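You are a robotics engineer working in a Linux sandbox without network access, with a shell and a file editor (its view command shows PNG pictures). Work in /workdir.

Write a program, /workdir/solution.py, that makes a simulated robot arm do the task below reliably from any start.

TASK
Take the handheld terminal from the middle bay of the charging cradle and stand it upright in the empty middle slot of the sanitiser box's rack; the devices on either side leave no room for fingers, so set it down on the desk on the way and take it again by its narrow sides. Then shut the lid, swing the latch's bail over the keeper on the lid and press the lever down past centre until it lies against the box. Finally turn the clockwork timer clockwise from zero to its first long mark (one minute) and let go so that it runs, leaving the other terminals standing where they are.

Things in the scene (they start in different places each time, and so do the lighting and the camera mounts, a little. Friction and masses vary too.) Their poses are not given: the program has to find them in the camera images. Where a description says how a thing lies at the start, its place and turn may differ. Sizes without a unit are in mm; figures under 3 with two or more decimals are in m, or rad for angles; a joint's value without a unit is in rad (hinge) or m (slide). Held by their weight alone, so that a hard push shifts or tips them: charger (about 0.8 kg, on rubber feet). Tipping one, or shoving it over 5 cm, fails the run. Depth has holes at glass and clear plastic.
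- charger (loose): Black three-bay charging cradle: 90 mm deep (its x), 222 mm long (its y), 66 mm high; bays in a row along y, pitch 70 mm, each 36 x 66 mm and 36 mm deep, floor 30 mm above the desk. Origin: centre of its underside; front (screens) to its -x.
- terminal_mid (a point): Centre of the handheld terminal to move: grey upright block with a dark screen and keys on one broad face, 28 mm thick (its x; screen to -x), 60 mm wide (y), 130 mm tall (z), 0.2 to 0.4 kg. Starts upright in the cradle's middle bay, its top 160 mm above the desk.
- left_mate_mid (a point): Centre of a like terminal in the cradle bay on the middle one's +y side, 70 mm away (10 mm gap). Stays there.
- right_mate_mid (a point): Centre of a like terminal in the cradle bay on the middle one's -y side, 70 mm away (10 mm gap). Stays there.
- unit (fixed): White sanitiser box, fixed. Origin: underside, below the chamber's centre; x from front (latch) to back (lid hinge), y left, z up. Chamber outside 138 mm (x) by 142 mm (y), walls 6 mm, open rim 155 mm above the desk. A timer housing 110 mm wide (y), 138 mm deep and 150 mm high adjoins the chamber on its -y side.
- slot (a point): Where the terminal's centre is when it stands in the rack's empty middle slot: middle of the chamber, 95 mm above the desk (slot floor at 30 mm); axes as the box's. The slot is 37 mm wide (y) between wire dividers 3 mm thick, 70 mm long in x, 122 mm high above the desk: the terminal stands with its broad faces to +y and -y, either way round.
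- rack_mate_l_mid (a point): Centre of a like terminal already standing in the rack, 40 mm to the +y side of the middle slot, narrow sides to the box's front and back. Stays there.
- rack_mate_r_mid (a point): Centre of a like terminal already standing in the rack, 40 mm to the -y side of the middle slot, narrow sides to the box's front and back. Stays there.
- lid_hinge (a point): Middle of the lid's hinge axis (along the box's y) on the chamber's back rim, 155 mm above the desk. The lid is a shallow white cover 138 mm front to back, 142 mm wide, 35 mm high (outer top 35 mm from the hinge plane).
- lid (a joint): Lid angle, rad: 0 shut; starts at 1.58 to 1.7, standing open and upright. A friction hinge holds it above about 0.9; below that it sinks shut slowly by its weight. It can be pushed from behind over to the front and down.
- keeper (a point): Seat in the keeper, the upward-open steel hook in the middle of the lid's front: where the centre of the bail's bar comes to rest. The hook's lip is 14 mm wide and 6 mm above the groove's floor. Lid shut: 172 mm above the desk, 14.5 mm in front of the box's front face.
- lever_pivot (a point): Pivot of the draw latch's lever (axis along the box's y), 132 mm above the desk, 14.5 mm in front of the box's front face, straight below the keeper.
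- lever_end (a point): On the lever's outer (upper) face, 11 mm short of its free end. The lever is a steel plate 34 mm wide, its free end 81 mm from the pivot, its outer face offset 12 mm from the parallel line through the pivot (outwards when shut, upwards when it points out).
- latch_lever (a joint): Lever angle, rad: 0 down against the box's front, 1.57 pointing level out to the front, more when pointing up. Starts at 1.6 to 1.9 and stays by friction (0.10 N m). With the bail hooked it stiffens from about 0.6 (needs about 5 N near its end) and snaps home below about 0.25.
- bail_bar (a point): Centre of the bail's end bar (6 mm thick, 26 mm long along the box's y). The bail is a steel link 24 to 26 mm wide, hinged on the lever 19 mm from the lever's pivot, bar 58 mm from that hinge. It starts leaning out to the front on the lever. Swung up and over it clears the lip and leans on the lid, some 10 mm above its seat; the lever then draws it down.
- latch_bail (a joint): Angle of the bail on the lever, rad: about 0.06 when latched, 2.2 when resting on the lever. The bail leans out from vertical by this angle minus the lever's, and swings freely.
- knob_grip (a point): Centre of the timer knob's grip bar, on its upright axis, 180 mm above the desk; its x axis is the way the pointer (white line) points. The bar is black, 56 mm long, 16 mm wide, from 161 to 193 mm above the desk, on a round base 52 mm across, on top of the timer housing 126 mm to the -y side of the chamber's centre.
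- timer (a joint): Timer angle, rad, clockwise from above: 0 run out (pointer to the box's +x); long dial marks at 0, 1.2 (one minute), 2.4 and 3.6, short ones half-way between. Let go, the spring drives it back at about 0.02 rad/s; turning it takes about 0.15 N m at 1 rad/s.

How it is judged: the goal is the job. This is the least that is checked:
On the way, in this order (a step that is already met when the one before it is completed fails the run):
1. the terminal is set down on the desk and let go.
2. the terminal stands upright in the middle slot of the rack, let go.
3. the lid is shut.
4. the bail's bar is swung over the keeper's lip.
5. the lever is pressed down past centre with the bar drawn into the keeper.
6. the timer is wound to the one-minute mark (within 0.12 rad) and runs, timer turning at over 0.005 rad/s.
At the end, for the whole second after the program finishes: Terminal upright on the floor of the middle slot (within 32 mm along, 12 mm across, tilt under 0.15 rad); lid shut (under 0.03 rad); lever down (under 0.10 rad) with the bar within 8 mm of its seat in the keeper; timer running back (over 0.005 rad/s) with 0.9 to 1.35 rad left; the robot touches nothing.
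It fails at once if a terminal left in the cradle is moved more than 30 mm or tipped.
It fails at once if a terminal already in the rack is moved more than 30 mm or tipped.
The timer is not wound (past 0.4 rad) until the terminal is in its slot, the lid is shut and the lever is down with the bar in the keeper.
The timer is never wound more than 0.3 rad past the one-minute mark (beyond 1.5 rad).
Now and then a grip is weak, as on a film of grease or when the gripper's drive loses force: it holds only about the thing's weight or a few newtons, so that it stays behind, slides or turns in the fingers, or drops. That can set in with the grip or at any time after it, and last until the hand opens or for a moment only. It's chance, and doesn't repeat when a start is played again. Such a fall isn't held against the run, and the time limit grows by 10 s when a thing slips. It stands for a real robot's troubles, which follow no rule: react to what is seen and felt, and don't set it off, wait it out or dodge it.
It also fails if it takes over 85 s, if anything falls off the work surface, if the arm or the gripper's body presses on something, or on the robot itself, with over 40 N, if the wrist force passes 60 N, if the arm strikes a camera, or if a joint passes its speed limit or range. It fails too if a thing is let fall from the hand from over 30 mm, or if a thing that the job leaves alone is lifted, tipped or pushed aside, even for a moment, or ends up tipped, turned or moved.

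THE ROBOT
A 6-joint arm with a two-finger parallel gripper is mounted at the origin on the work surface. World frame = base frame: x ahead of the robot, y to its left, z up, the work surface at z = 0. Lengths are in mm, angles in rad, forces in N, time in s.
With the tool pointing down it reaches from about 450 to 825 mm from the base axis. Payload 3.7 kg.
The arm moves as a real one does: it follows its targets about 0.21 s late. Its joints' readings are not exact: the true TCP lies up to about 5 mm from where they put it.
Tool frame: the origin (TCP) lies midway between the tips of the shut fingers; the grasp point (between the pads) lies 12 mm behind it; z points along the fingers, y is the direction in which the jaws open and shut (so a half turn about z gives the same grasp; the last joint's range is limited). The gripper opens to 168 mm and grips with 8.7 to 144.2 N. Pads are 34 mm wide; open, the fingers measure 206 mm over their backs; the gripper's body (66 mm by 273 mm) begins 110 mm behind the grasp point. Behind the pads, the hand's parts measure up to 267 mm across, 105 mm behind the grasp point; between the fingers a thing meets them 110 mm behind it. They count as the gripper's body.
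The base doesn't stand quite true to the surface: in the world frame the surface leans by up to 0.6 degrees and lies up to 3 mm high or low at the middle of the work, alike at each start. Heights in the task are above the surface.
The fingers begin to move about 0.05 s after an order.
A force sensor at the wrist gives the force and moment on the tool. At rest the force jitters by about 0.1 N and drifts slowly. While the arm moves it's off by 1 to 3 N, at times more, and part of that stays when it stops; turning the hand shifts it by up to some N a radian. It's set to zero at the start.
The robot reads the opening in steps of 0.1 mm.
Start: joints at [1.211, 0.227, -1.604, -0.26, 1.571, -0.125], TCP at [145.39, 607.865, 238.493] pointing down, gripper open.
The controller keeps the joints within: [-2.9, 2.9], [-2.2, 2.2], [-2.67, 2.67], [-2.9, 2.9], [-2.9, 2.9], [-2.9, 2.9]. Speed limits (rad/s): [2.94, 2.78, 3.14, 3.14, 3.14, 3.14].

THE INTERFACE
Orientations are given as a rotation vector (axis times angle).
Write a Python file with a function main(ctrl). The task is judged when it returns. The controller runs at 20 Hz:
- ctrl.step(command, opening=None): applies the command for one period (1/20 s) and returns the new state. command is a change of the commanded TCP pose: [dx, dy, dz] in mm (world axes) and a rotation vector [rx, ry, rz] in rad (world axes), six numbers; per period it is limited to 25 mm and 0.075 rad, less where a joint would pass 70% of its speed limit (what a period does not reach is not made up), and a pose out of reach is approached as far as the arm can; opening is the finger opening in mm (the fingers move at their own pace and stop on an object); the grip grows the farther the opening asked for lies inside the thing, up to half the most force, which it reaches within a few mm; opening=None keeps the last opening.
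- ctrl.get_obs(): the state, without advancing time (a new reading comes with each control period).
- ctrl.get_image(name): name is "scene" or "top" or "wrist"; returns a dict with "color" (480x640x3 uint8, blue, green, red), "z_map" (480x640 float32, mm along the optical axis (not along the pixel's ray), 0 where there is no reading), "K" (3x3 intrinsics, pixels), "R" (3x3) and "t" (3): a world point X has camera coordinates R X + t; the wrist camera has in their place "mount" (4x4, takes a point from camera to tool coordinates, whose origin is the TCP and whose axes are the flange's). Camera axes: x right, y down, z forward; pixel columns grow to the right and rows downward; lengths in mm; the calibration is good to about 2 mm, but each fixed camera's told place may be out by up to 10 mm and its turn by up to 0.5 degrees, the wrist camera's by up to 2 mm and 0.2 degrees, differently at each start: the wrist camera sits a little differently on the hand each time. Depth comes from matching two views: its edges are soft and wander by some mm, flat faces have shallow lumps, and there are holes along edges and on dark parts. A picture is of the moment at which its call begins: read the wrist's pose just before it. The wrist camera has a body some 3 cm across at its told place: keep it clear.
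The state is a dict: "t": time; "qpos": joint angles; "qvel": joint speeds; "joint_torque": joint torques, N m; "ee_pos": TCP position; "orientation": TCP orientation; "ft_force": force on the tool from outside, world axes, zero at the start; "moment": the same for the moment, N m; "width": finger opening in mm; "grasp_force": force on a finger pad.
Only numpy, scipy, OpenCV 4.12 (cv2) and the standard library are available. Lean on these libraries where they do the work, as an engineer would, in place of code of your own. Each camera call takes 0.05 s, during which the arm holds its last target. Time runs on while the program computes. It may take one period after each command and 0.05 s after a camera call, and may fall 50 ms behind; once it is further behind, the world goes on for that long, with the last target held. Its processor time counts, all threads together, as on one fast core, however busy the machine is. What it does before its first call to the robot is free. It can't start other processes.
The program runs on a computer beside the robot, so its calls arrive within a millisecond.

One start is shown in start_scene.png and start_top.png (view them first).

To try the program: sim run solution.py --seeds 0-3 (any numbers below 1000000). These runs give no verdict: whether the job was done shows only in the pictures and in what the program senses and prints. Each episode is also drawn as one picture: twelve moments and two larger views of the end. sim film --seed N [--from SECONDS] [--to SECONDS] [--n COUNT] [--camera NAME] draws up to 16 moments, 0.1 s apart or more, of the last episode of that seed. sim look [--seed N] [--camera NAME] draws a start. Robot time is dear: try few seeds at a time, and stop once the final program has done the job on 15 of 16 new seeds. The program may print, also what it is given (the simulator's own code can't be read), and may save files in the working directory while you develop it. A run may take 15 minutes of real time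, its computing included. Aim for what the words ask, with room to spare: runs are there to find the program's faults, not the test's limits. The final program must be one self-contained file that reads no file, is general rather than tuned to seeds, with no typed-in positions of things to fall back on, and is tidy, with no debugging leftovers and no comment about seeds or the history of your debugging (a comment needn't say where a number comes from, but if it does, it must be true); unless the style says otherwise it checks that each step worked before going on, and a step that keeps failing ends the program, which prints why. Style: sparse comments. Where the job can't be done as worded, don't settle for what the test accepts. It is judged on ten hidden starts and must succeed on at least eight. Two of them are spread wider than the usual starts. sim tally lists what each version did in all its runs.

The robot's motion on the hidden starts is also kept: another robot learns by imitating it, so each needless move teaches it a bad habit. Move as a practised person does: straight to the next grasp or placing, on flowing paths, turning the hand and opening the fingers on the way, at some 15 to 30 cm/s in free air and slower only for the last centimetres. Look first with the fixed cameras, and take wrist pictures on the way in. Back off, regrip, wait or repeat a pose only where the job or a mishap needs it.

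View /workdir/start_scene.png

View /workdir/start_top.png

```bash
cd /workdir; ls -la; sim --help; nproc; python3 -c "import numpy, scipy, cv2; print(numpy.__version__, scipy.__version__, cv2.__version__)"; python3 -c "import matplotlib"
```

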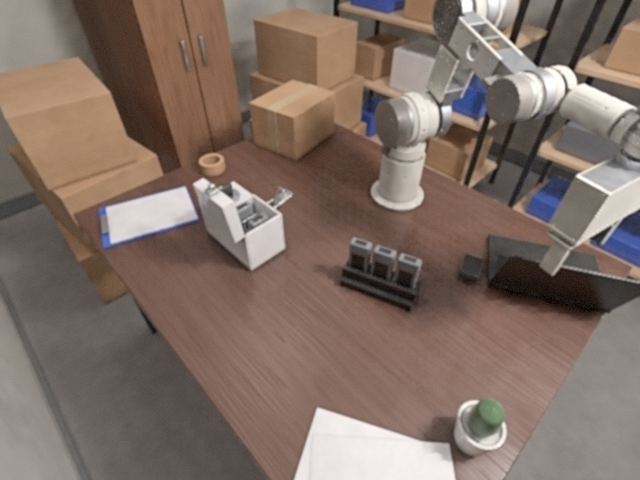

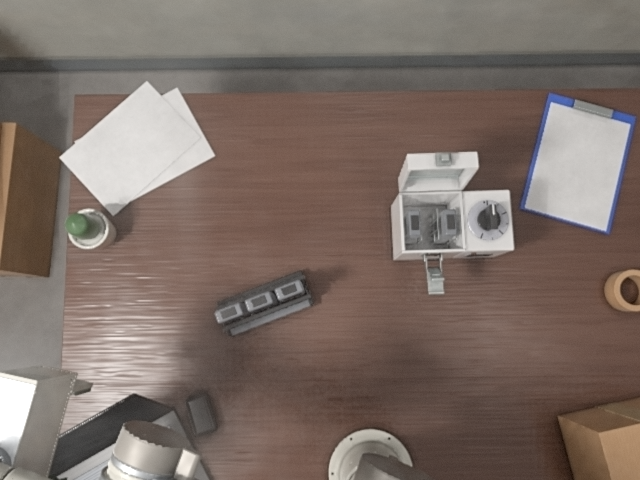

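```text
total 772
drwxr-xr-x  3 agent agent   4096 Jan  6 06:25 .
drwxr-xr-x 23 root  root    4096 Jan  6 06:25 ..
drwxr-xr-x  2 agent agent   4096 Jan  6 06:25 pics
-rw-r--r--  1 agent agent 404934 Jan  1  1970 start_scene.png
-rw-r--r--  1 agent agent 368693 Jan  1  1970 start_top.png
usage: sim [-h] {run,look,film,tally} ...

positional arguments:
  {run,look,film,tally}

options:
  -h, --help            show this help message and exit
4
2.3.5 1.16.1 4.12.0
Traceback (most recent call last):
  File "<string>", line 1, in <module>
    import matplotlib
ModuleNotFoundError: No module named 'matplotlib'
```

```bash
cd /workdir; for c in run look film tally; do sim $c --help; done; ls pics; sim tally
```

```text
usage: sim run [-h] [--seeds SEEDS] [--film] program

positional arguments:
  program

options:
  -h, --help     show this help message and exit
  --seeds SEEDS
  --film
usage: sim look [-h] [--seed SEED] [--camera CAMERA]

options:
  -h, --help       show this help message and exit
  --seed SEED
  --camera CAMERA
usage: sim film [-h] [--seed SEED] [--from START] [--to STOP] [--n N]
                [--camera CAMERA]

options:
  -h, --help       show this help message and exit
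  --seed SEED
  --from START
  --to STOP
  --n N
  --camera CAMERA
usage: sim tally [-h] [program]

positional arguments:
  program

options:
  -h, --help  show this help message and exit
no runs yet
```

```bash
cd /workdir; mkdir -p data; cat > probe0.py <<'E'
import numpy as np, pickle, time, os
def main(ctrl):
    o=ctrl.get_obs()
    d={n:ctrl.get_image(n) for n in ("top","scene","wrist")}
    d['obs']=o
    n=len([f for f in os.listdir('data') if f.startswith('s_')])
    import hashlib
    h=hashlib.md5(d['top']['color'].tobytes()).hexdigest()[:6]
    pickle.dump(d,open(f'data/s_{h}.pkl','wb'))
    np.set_printoptions(precision=3,suppress=True)
    print(h)
    print(o)
    for k in ("top","scene","wrist"):
        print(k,{a:b for a,b in d[k].items() if a not in('color','z_map')})
E
time sim run probe0.py --seeds 0-7
```

```text
seed 0: ran (1.45 s)
  peaks (forces smoothed over 0.04 s; joint_speed as a share of its limit): {'wrist_N': 0.05, 'joint_speed': 0.0}
  printed:
    ab7918
    {'t': 0.0, 'qpos': array([ 1.211,  0.227, -1.604, -0.26 ,  1.571, -0.125]), 'qvel': array([ 0.002, -0.001, -0.003, -0.002, -0.003, -0.   ]), 'joint_torque': array([  0.292, -45.244,  36.874,  -8.75 ,   0.003,   0.004]), 'ee_pos': array([145.321, 607.672, 237.973]), 'orientation': array([ 2.466,  1.946, -0.002]), 'ft_force': array([0., 0., 0.]), 'moment': array([-0.   , -0.001,  0.   ]), 'grasp_force': 0.0, 'width': 168.046}
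    top {'K': array([[544.586,   0.   , 322.695],
           [  0.   , 544.586, 245.799],
           [  0.   ,   0.   ,   1.   ]]), 'R': array([[-0.01 , -1.   , -0.004],
           [-0.992,  0.011, -0.129],
           [ 0.129,  0.003, -0.992]]), 't': array([ 115.774,  530.843, 1262.329])}
    scene {'K': array([[381.519,   0.   , 319.821],
           [  0.   , 381.519, 234.085],
           [  0.   ,   0.   ,   1.   ]]), 'R': array([[-0.72 ,  0.694,  0.01 ],
           [ 0.496,  0.525, -0.692],
           [-0.485, -0.493, -0.722]]), 't': array([ 265.59 , -185.321, 1471.364])}
    wrist {'K': array([[406.579,   0.   , 316.16 ],
           [  0.   , 406.579, 238.889],
           [  0.   ,   0.   ,   1.   ]]), 'mount': array([[  -0.001,   -0.957,   -0.289,  100.299],
           [   1.   ,   -0.001,    0.   ,  -18.661],
           [  -0.001,   -0.289,    0.957, -220.479],
           [   0.   ,    0.   ,    0.   ,    1.   ]])}
seed 1: ran (1.45 s)
  peaks (forces smoothed over 0.04 s; joint_speed as a share of its limit): {'wrist_N': 0.05, 'joint_speed': 0.0}
  printed:
    f72212
    {'t': 0.0, 'qpos': array([ 1.211,  0.227, -1.604, -0.26 ,  1.571, -0.125]), 'qvel': array([-0.001,  0.001, -0.003, -0.001,  0.004,  0.003]), 'joint_torque': array([  0.294, -45.258,  36.879,  -8.749,   0.016,   0.01 ]), 'ee_pos': array([145.319, 607.671, 237.97 ]), 'orientation': array([ 2.466,  1.946, -0.002]), 'ft_force': array([0., 0., 0.]), 'moment': array([0.007, 0.005, 0.003]), 'grasp_force': 0.0, 'width': 168.046}
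    top {'K': array([[544.586,   0.   , 322.695],
           [  0.   , 544.586, 245.799],
           [  0.   ,   0.   ,   1.   ]]), 'R': array([[-0.02 , -1.   , -0.011],
           [-0.99 ,  0.021, -0.137],
           [ 0.137,  0.008, -0.99 ]]), 't': array([ 139.442,  519.245, 1278.561])}
    scene {'K': array([[381.519,   0.   , 319.821],
           [  0.   , 381.519, 234.085],
           [  0.   ,   0.   ,   1.   ]]), 'R': array([[-0.699,  0.715,  0.006],
           [ 0.51 ,  0.504, -0.697],
           [-0.502, -0.484, -0.717]]), 't': array([ 254.673, -200.377, 1439.79 ])}
    wrist {'K': array([[406.579,   0.   , 316.16 ],
           [  0.   , 406.579, 238.889],
           [  0.   ,   0.   ,   1.   ]]), 'mount': array([[  -0.001,   -0.957,   -0.289,  100.299],
           [   1.   ,   -0.001,    0.   ,  -18.659],
           [  -0.001,   -0.289,    0.957, -220.48 ],
           [   0.   ,    0.   ,    0.   ,    1.   ]])}
seed 2: ran (1.45 s)
  peaks (forces smoothed over 0.04 s; joint_speed as a share of its limit): {'wrist_N': 0.05, 'joint_speed': 0.0}
  printed:
    d50c84
    {'t': 0.0, 'qpos': array([ 1.211,  0.227, -1.604, -0.26 ,  1.571, -0.125]), 'qvel': array([-0.001, -0.001,  0.002,  0.001,  0.002, -0.003]), 'joint_torque': array([  0.292, -45.268,  36.873,  -8.751,   0.004,  -0.008]), 'ee_pos': array([145.317, 607.671, 237.971]), 'orientation': array([ 2.466,  1.946, -0.002]), 'ft_force': array([0., 0., 0.]), 'moment': array([-0.   ,  0.001,  0.001]), 'grasp_force': 0.0, 'width': 168.046}
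    top {'K': array([[544.586,   0.   , 322.695],
           [  0.   , 544.586, 245.799],
           [  0.   ,   0.   ,   1.   ]]), 'R': array([[ 0.011, -1.   ,  0.02 ],
           [-0.991, -0.014, -0.134],
           [ 0.135, -0.018, -0.991]]), 't': array([ 101.587,  536.2  , 1292.614])}
    scene {'K': array([[381.519,   0.   , 319.821],
           [  0.   , 381.519, 234.085],
           [  0.   ,   0.   ,   1.   ]]), 'R': array([[-0.714,  0.7  , -0.016],
           [ 0.506,  0.5  , -0.703],
           [-0.484, -0.51 , -0.711]]), 't': array([ 284.843, -195.124, 1471.382])}
    wrist {'K': array([[406.579,   0.   , 316.16 ],
           [  0.   , 406.579, 238.889],
           [  0.   ,   0.   ,   1.   ]]), 'mount': array([[  -0.001,   -0.957,   -0.289,  100.299],
           [   1.   ,   -0.001,    0.   ,  -18.66 ],
           [  -0.001,   -0.289,    0.957, -220.479],
           [   0.   ,    0.   ,    0.   ,    1.   ]])}
seed 3: ran (1.45 s)
  peaks (forces smoothed over 0.04 s; joint_speed as a share of its limit): {'wrist_N': 0.05, 'joint_speed': 0.0}
  printed:
    a0ea1e
    {'t': 0.0, 'qpos': array([ 1.211,  0.227, -1.604, -0.26 ,  1.571, -0.125]), 'qvel': array([-0.002,  0.002,  0.   ,  0.001, -0.001, -0.002]), 'joint_torque': array([  0.283, -45.285,  36.871,  -8.738,   0.01 ,  -0.002]), 'ee_pos': array([145.316, 607.671, 237.969]), 'orientation': array([ 2.466,  1.946, -0.002]), 'ft_force': array([0., 0., 0.]), 'moment': array([-0.006,  0.001,  0.004]), 'grasp_force': 0.0, 'width': 168.046}
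    top {'K': array([[544.586,   0.   , 322.695],
           [  0.   , 544.586, 245.799],
           [  0.   ,   0.   ,   1.   ]]), 'R': array([[ 0.024, -1.   , -0.011],
           [-0.994, -0.022, -0.104],
           [ 0.103,  0.014, -0.995]]), 't': array([ 123.364,  510.221, 1301.264])}
    scene {'K': array([[381.519,   0.   , 319.821],
           [  0.   , 381.519, 234.085],
           [  0.   ,   0.   ,   1.   ]]), 'R': array([[-0.712,  0.702, -0.008],
           [ 0.507,  0.506, -0.698],
           [-0.486, -0.502, -0.716]]), 't': array([ 286.903, -196.023, 1466.165])}
    wrist {'K': array([[406.579,   0.   , 316.16 ],
           [  0.   , 406.579, 238.889],
           [  0.   ,   0.   ,   1.   ]]), 'mount': array([[  -0.001,   -0.957,   -0.289,  100.299],
           [   1.   ,   -0.001,    0.   ,  -18.661],
           [  -0.001,   -0.289,    0.957, -220.479],
           [   0.   ,    0.   ,    0.   ,    1.   ]])}
seed 4: ran (1.45 s)
  peaks (forces smoothed over 0.04 s; joint_speed as a share of its limit): {'wrist_N': 0.05, 'joint_speed': 0.0}
  printed:
    68dd67
    {'t': 0.0, 'qpos': array([ 1.211,  0.227, -1.604, -0.26 ,  1.571, -0.125]), 'qvel': array([-0.   ,  0.001, -0.001, -0.002, -0.002,  0.001]), 'joint_torque': array([  0.29 , -45.277,  36.871,  -8.746,  -0.006,  -0.006]), 'ee_pos': array([145.318, 607.67 , 237.97 ]), 'orientation': array([ 2.466,  1.946, -0.002]), 'ft_force': array([0., 0., 0.]), 'moment': array([ 0.001, -0.002,  0.009]), 'grasp_force': 0.0, 'width': 168.046}
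    top {'K': array([[544.586,   0.   , 322.695],
           [  0.   , 544.586, 245.799],
           [  0.   ,   0.   ,   1.   ]]), 'R': array([[ 0.011, -1.   , -0.023],
           [-0.99 , -0.007, -0.142],
           [ 0.142,  0.024, -0.99 ]]), 't': array([ 131.949,  532.14 , 1273.056])}
    scene {'K': array([[381.519,   0.   , 319.821],
           [  0.   , 381.519, 234.085],
           [  0.   ,   0.   ,   1.   ]]), 'R': array([[-0.696,  0.718, -0.005],
           [ 0.505,  0.485, -0.714],
           [-0.51 , -0.499, -0.7  ]]), 't': array([ 236.929, -173.503, 1487.867])}
    wrist {'K': array([[406.579,   0.   , 316.16 ],
           [  0.   , 406.579, 238.889],
           [  0.   ,   0.   ,   1.   ]]), 'mount': array([[  -0.001,   -0.957,   -0.289,  100.299],
           [   1.   ,   -0.001,    0.   ,  -18.659],
           [  -0.001,   -0.289,    0.957, -220.48 ],
           [   0.   ,    0.   ,    0.   ,    1.   ]])}
seed 5: ran (1.45 s)
  peaks (forces smoothed over 0.04 s; joint_speed as a share of its limit): {'wrist_N': 0.05, 'joint_speed': 0.0}
  printed:
    1ce941
    {'t': 0.0, 'qpos': array([ 1.211,  0.227, -1.604, -0.26 ,  1.571, -0.125]), 'qvel': array([ 0.001,  0.004, -0.002, -0.004,  0.001, -0.   ]), 'joint_torque': array([  0.291, -45.297,  36.86 ,  -8.741,  -0.009,   0.005]), 'ee_pos': array([145.318, 607.672, 237.973]), 'orientation': array([ 2.466,  1.946, -0.002]), 'ft_force': array([0., 0., 0.]), 'moment': array([-0.009, -0.003, -0.001]), 'grasp_force': 0.0, 'width': 168.046}
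    top {'K': array([[544.586,   0.   , 322.695],
           [  0.   , 544.586, 245.799],
           [  0.   ,   0.   ,   1.   ]]), 'R': array([[-0.019, -1.   ,  0.011],
           [-0.992,  0.017, -0.125],
           [ 0.124, -0.013, -0.992]]), 't': array([ 120.296,  515.844, 1275.509])}
    scene {'K': array([[381.519,   0.   , 319.821],
           [  0.   , 381.519, 234.085],
           [  0.   ,   0.   ,   1.   ]]), 'R': array([[-0.739,  0.673,  0.015],
           [ 0.472,  0.534, -0.701],
           [-0.48 , -0.511, -0.713]]), 't': array([ 306.676, -167.407, 1457.79 ])}
    wrist {'K': array([[406.579,   0.   , 316.16 ],
           [  0.   , 406.579, 238.889],
           [  0.   ,   0.   ,   1.   ]]), 'mount': array([[  -0.001,   -0.957,   -0.289,  100.299],
           [   1.   ,   -0.001,    0.   ,  -18.661],
           [  -0.001,   -0.289,    0.957, -220.479],
           [   0.   ,    0.   ,    0.   ,    1.   ]])}
seed 6: ran (1.45 s)
  peaks (forces smoothed over 0.04 s; joint_speed as a share of its limit): {'wrist_N': 0.05, 'joint_speed': 0.0}
  printed:
    f67c5d
    {'t': 0.0, 'qpos': array([ 1.211,  0.227, -1.604, -0.26 ,  1.571, -0.125]), 'qvel': array([-0.002,  0.003,  0.   , -0.002, -0.001,  0.001]), 'joint_torque': array([  0.286, -45.278,  36.873,  -8.736,   0.015,   0.005]), 'ee_pos': array([145.322, 607.67 , 237.972]), 'orientation': array([ 2.466,  1.946, -0.002]), 'ft_force': array([0., 0., 0.]), 'moment': array([ 0.001, -0.006,  0.004]), 'grasp_force': 0.0, 'width': 168.046}
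    top {'K': array([[544.586,   0.   , 322.695],
           [  0.   , 544.586, 245.799],
           [  0.   ,   0.   ,   1.   ]]), 'R': array([[ 0.012, -1.   , -0.003],
           [-0.993, -0.012, -0.114],
           [ 0.114,  0.004, -0.993]]), 't': array([ 102.366,  531.493, 1281.055])}
    scene {'K': array([[381.519,   0.   , 319.821],
           [  0.   , 381.519, 234.085],
           [  0.   ,   0.   ,   1.   ]]), 'R': array([[-0.711,  0.703,  0.   ],
           [ 0.51 ,  0.516, -0.688],
           [-0.484, -0.489, -0.725]]), 't': array([ 264.524, -200.917, 1464.937])}
    wrist {'K': array([[406.579,   0.   , 316.16 ],
           [  0.   , 406.579, 238.889],
           [  0.   ,   0.   ,   1.   ]]), 'mount': array([[  -0.001,   -0.957,   -0.289,  100.299],
           [   1.   ,   -0.001,    0.   ,  -18.66 ],
           [  -0.001,   -0.289,    0.957, -220.48 ],
           [   0.   ,    0.   ,    0.   ,    1.   ]])}
seed 7: ran (1.45 s)
  peaks (forces smoothed over 0.04 s; joint_speed as a share of its limit): {'wrist_N': 0.05, 'joint_speed': 0.0}
  printed:
    53003a
    {'t': 0.0, 'qpos': array([ 1.211,  0.227, -1.604, -0.26 ,  1.571, -0.125]), 'qvel': array([-0.001,  0.   ,  0.   , -0.   ,  0.003, -0.002]), 'joint_torque': array([  0.29 , -45.266,  36.864,  -8.725,  -0.004,  -0.015]), 'ee_pos': array([145.32 , 607.672, 237.971]), 'orientation': array([ 2.466,  1.946, -0.002]), 'ft_force': array([0., 0., 0.]), 'moment': array([ 0.007, -0.002, -0.006]), 'grasp_force': 0.0, 'width': 168.046}
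    top {'K': array([[544.586,   0.   , 322.695],
           [  0.   , 544.586, 245.799],
           [  0.   ,   0.   ,   1.   ]]), 'R': array([[ 0.031, -0.999, -0.019],
           [-0.989, -0.028, -0.146],
           [ 0.146,  0.023, -0.989]]), 't': array([ 121.651,  532.425, 1256.378])}
    scene {'K': array([[381.519,   0.   , 319.821],
           [  0.   , 381.519, 234.085],
           [  0.   ,   0.   ,   1.   ]]), 'R': array([[-0.711,  0.703, -0.016],
           [ 0.507,  0.496, -0.705],
           [-0.488, -0.51 , -0.709]]), 't': array([ 276.942, -182.99 , 1433.122])}
    wrist {'K': array([[406.579,   0.   , 316.16 ],
           [  0.   , 406.579, 238.889],
           [  0.   ,   0.   ,   1.   ]]), 'mount': array([[  -0.001,   -0.957,   -0.289,  100.299],
           [   1.   ,   -0.001,    0.   ,  -18.658],
           [  -0.001,   -0.289,    0.957, -220.481],
           [   0.   ,    0.   ,    0.   ,    1.   ]])}
8 run

real	0m13.989s
user	0m0.050s
sys	0m0.021s
```

```bash
cd /workdir; i=0; for h in ab7918 f72212 d50c84 a0ea1e 68dd67 1ce941 f67c5d 53003a; do mv data/s_$h.pkl data/start$i.pkl; i=$((i+1)); done
cat > v0.py <<'E'
import pickle,cv2,numpy as np
def cloud(im):
    K=im['K'];z=im['z_map'];v,u=np.indices(z.shape)
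    P=np.stack([(u-K[0,2])/K[0,0]*z,(v-K[1,2])/K[1,1]*z,z],-1)
    return (P-im['t'])@im['R']
ims=[];hs=[]
for i in range(8):
    d=pickle.load(open(f'data/start{i}.pkl','rb'))
    ims.append(d['top']['color'])
    X=cloud(d['top']);h=cv2.applyColorMap(np.clip(X[...,2]*255/320,0,255).astype('u1'),cv2.COLORMAP_TURBO);h[d['top']['z_map']==0]=0
    hs.append(h)
cv2.imwrite('a.png',np.vstack([np.hstack(ims[k:k+3]) for k in (0,3,5)]))
cv2.imwrite('b.png',np.vstack([np.hstack(hs[k:k+3]) for k in (0,3,5)]))
d=pickle.load(open('data/start0.pkl','rb'))
z=d['wrist']['z_map'];h=cv2.applyColorMap(np.clip(z*255/600,0,255).astype('u1'),cv2.COLORMAP_TURBO);h[z==0]=0
cv2.imwrite('c.png',np.hstack([d['wrist']['color'],h]))
E
python3 v0.py; ls pics
```

View /workdir/a.png

View /workdir/b.png

View /workdir/c.png

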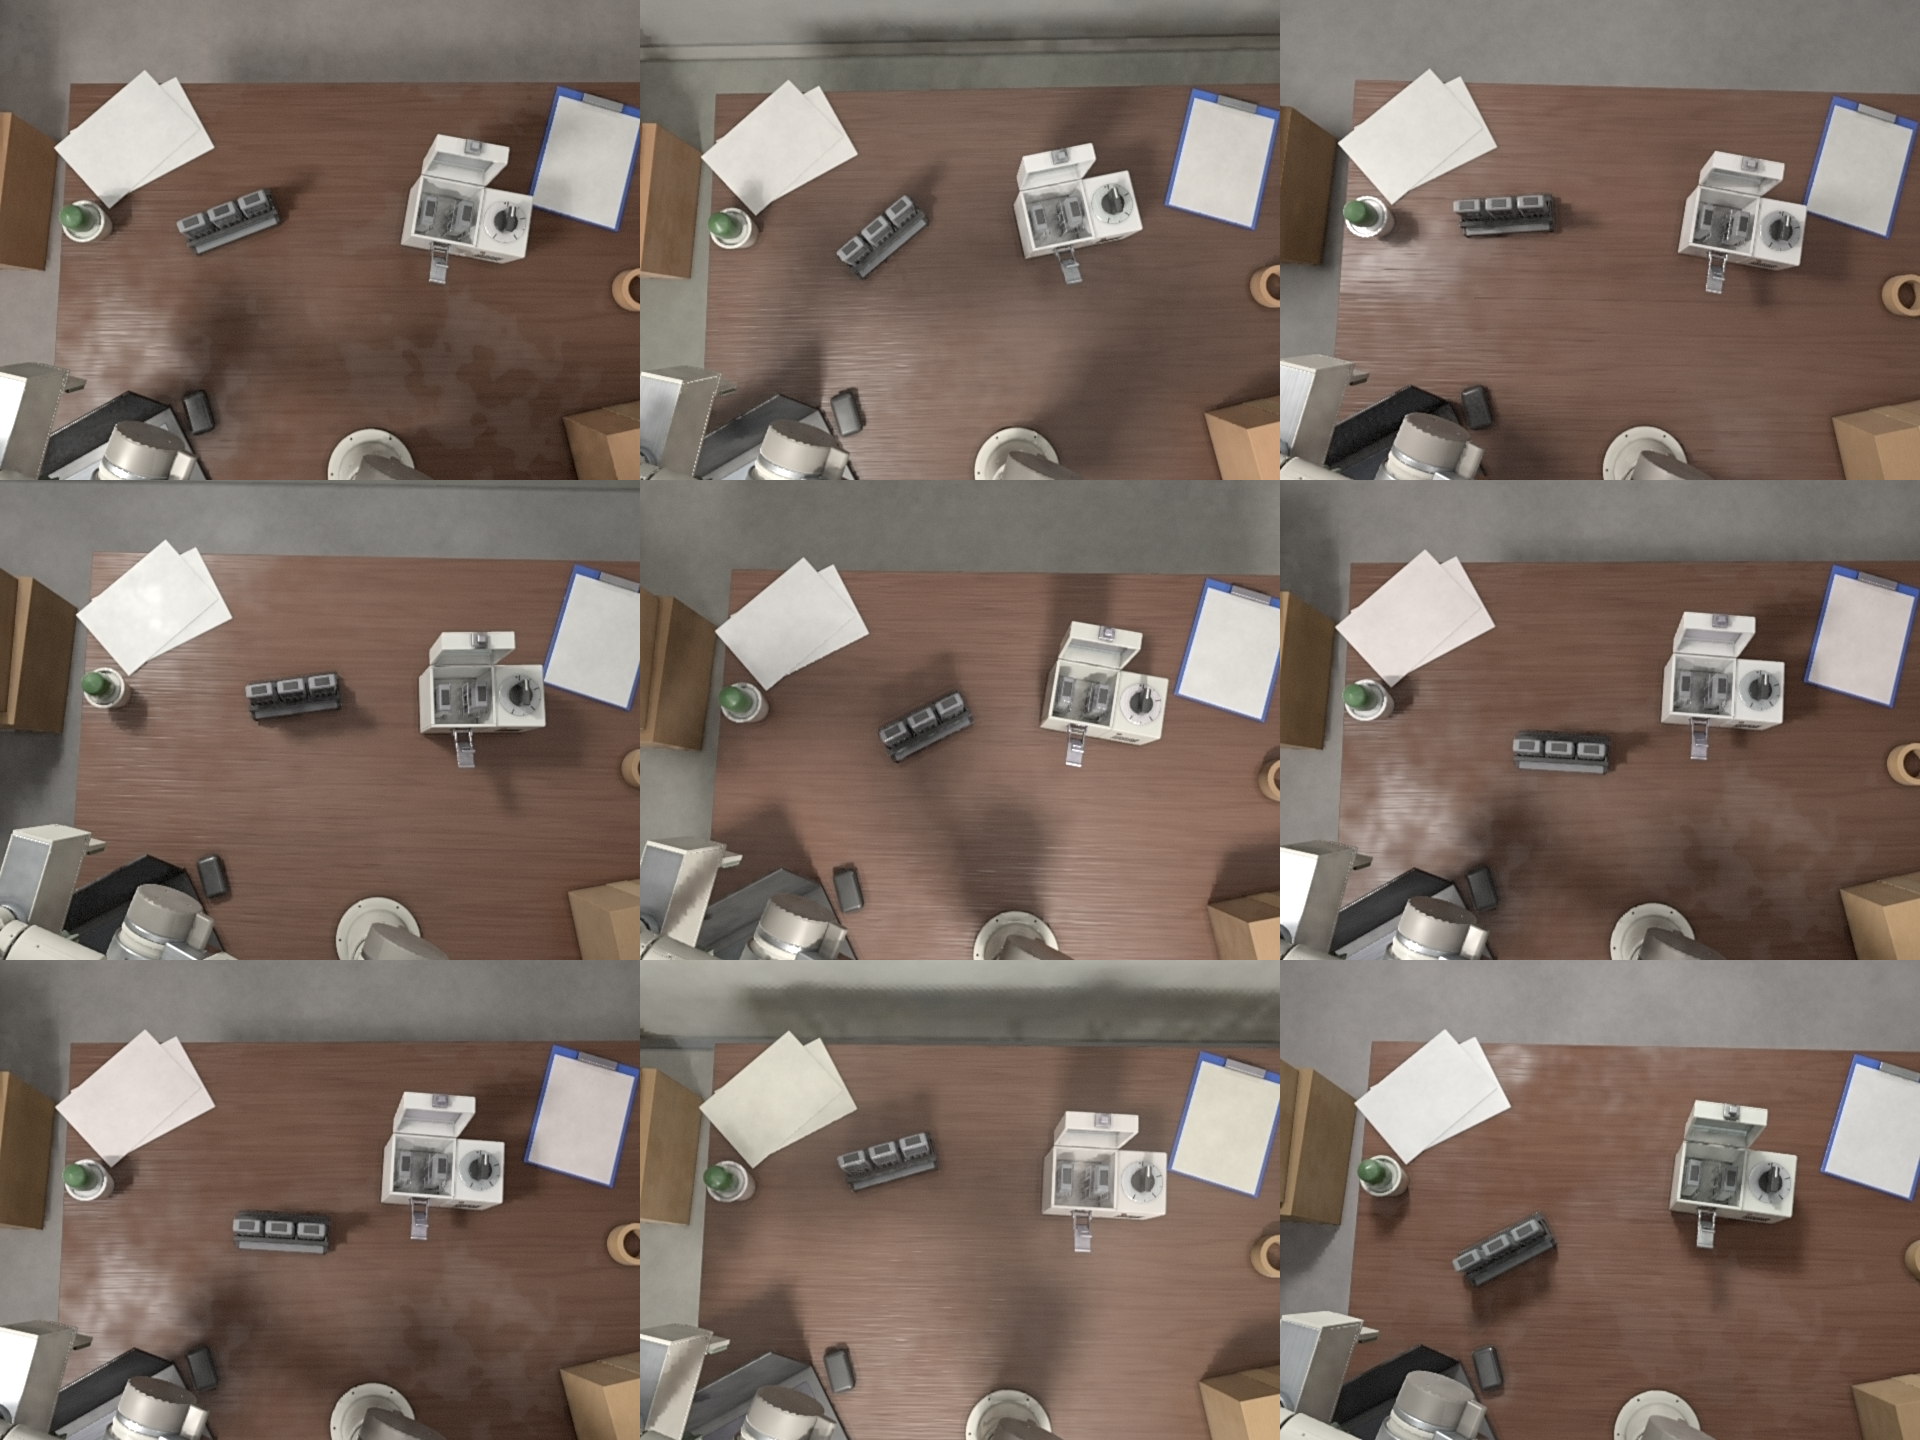

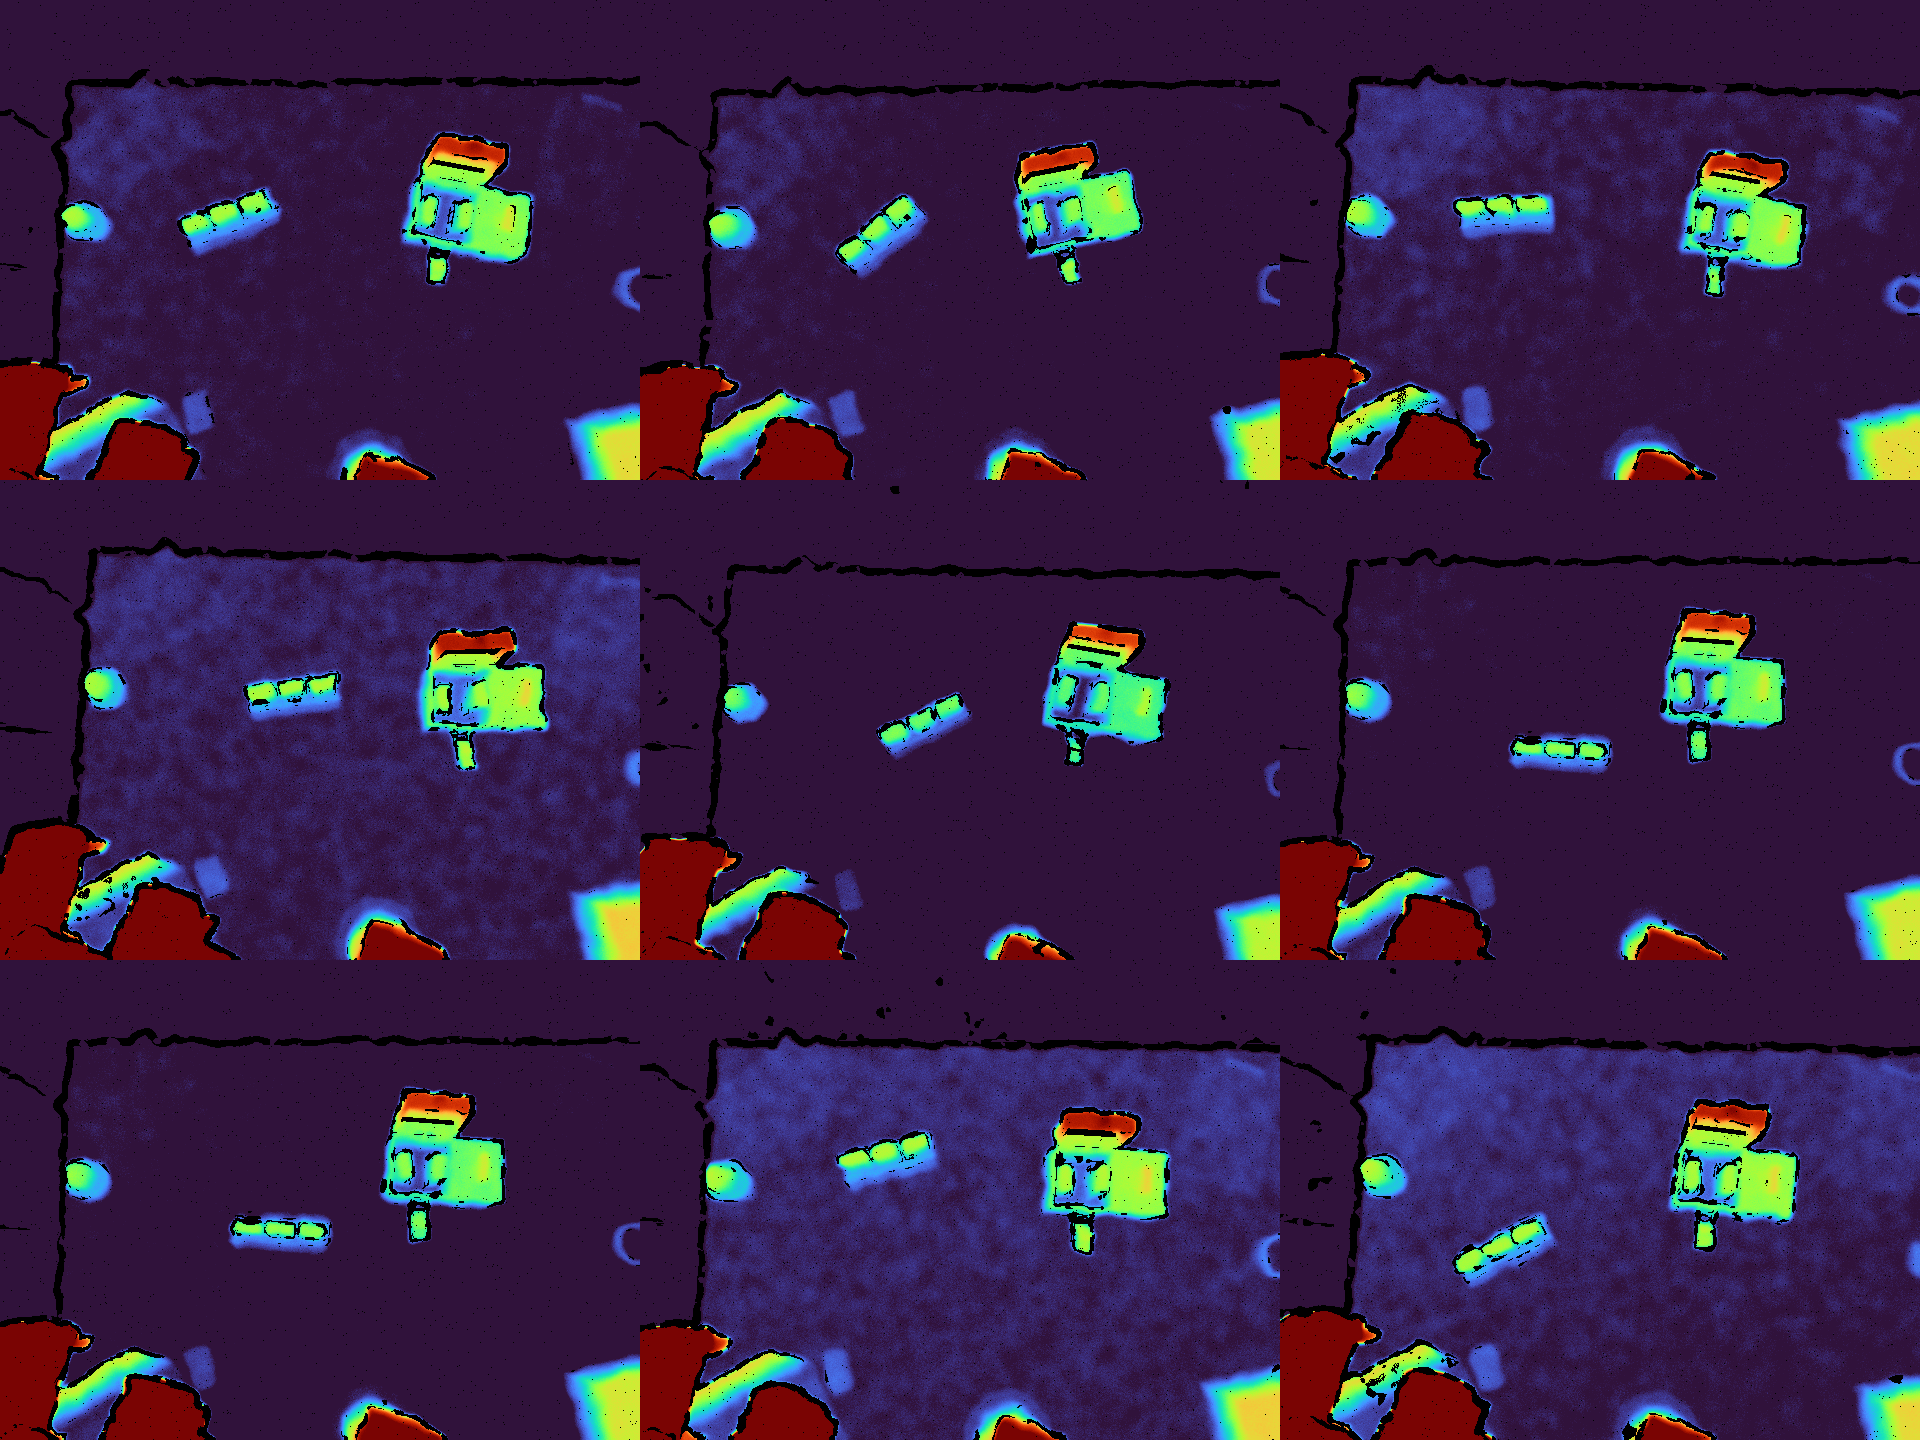

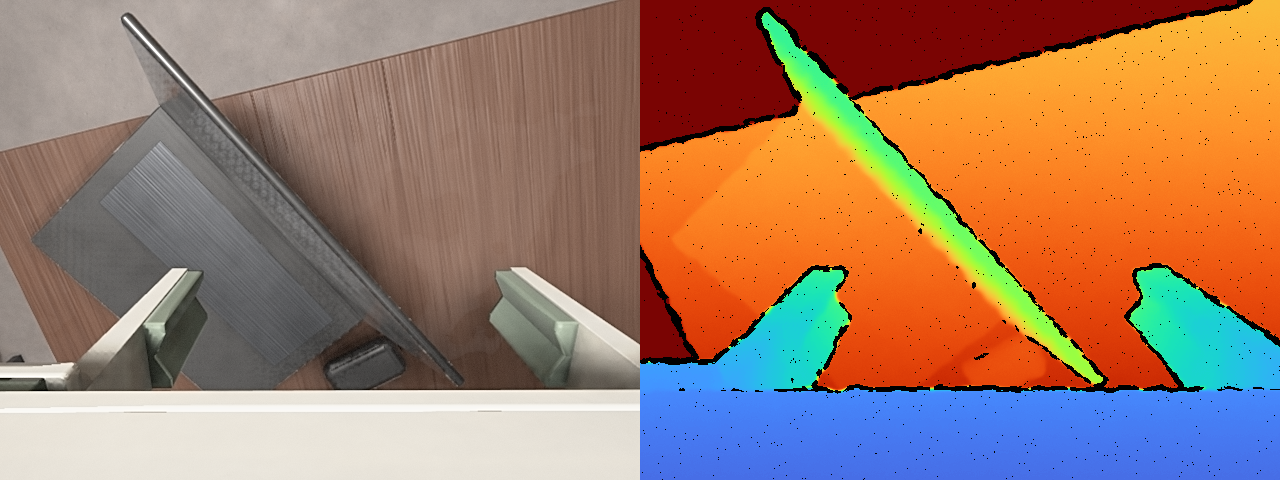

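```bash
cd /workdir; cat > v1.py <<'E'
import pickle,cv2,numpy as np
from v0 import cloud
np.set_printoptions(precision=1,suppress=True,linewidth=200)
for i in range(8):
    d=pickle.load(open(f'data/start{i}.pkl','rb'))
    X=cloud(d['top']);ok=d['top']['z_map']>0
    m=(ok&(X[...,2]>110)).astype('u1')
    m=cv2.morphologyEx(m,cv2.MORPH_CLOSE,np.ones((7,7)))
    n,l,s,c=cv2.connectedComponentsWithStats(m)
    print(i,[(s[k,4],X[(l==k)&ok].mean(0),round(X[(l==k)&ok][:,2].max())) for k in range(1,n) if s[k,4]>300])
d=pickle.load(open('data/start0.pkl','rb'))
cv2.imwrite('c.png',cv2.resize(d['wrist']['color'][240:420],None,fx=3,fy=3,interpolation=cv2.INTER_CUBIC))
E
python3 v1.py
```

View /workdir/c.png

```text
0 [(np.int32(8464), array([ 609.1, -216.3,  168.1]), 314), (np.int32(1386), array([591.9, 323.9, 146. ]), 169), (np.int32(517), array([586.2, 650.9, 145.6]), 173), (np.int32(339), array([ 464.6, -136.4,  147.8]), 172), (np.int32(12652), array([196.8, 496.9, 443.7]), 604), (np.int32(2792), array([  93.5, -480.8,  170.2]), 199), (np.int32(1619), array([ 90. ,   7.7, 287.4]), 379)]
1 [(np.int32(6770), array([ 611.4, -133. ,  166.4]), 305), (np.int32(1316), array([552.3, 316.7, 141.3]), 163), (np.int32(605), array([565.2, 663. , 140.4]), 166), (np.int32(13889), array([180.4, 509.2, 452.4]), 600), (np.int32(2796), array([  75.5, -472.1,  166.3]), 192), (np.int32(1919), array([ 73.7,  16.8, 292.2]), 380)]
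2 [(np.int32(7642), array([ 597. , -212.6,  171.2]), 315), (np.int32(1277), array([606.5, 335.7, 148.2]), 171), (np.int32(621), array([586.7, 650.5, 145.4]), 172), (np.int32(14213), array([190.8, 493.2, 463.9]), 607), (np.int32(3622), array([  97.4, -498.3,  174.5]), 204), (np.int32(1920), array([ 86.1,  15.1, 291.8]), 388)]
3 [(np.int32(7543), array([ 592.1, -220.7,  176. ]), 319), (np.int32(615), array([576.5, 641.1, 144.5]), 167), (np.int32(1198), array([577.7, 209.3, 148.8]), 173), (np.int32(356), array([ 439.7, -179.6,  151.5]), 176), (np.int32(17681), array([179.5, 484.5, 489.2]), 608), (np.int32(2934), array([  88.6, -486.6,  175.3]), 210), (np.int32(2783), array([ 79. ,  -0.8, 309.3]), 396)]
4 [(np.int32(6282), array([ 612.9, -204.9,  155.1]), 294), (np.int32(478), array([600.7, -89.1, 123.7]), 144), (np.int32(381), array([577.3, 654.1, 132.9]), 152), (np.int32(1021), array([529.8, 230.2, 133.8]), 152), (np.int32(14991), array([182.2, 504.8, 456.5]), 588), (np.int32(2107), array([  87.1, -478.5,  158. ]), 182), (np.int32(1345), array([ 79.5,  16. , 276.6]), 364)]
5 [(np.int32(7817), array([ 616.9, -162.2,  162. ]), 303), (np.int32(541), array([582. , 650.1, 138. ]), 159), (np.int32(367), array([460.5, -97.9, 134.7]), 153), (np.int32(986), array([454.8, 207.6, 140. ]), 159), (np.int32(13691), array([190., 496., 454.]), 597), (np.int32(3222), array([  78.2, -485.8,  167.9]), 192), (np.int32(2284), array([ 78.3,   6.6, 292.5]), 379)]
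6 [(np.int32(8053), array([ 601.3, -207.1,  177.1]), 322), (np.int32(1344), array([635.2, 282.9, 147.6]), 175), (np.int32(685), array([572.5, 646.4, 146.1]), 176), (np.int32(382), array([ 451.6, -152.8,  151.9]), 177), (np.int32(12480), array([187.2, 497.8, 440.7]), 607), (np.int32(3179), array([  99.7, -489.4,  177. ]), 210), (np.int32(1412), array([ 82.3,   8.1, 268. ]), 379)]
7 [(np.int32(8478), array([ 606.7, -153.4,  173.8]), 319), (np.int32(648), array([573.5, 641.4, 148. ]), 179), (np.int32(1328), array([418.1, 359.2, 150.2]), 173), (np.int32(363), array([455.4, -85.8, 150.7]), 176), (np.int32(15853), array([183.6, 486.6, 468.2]), 604), (np.int32(1994), array([ 103.6, -476. ,  167.2]), 204), (np.int32(1410), array([ 91.3,   5.6, 300.1]), 380)]
```

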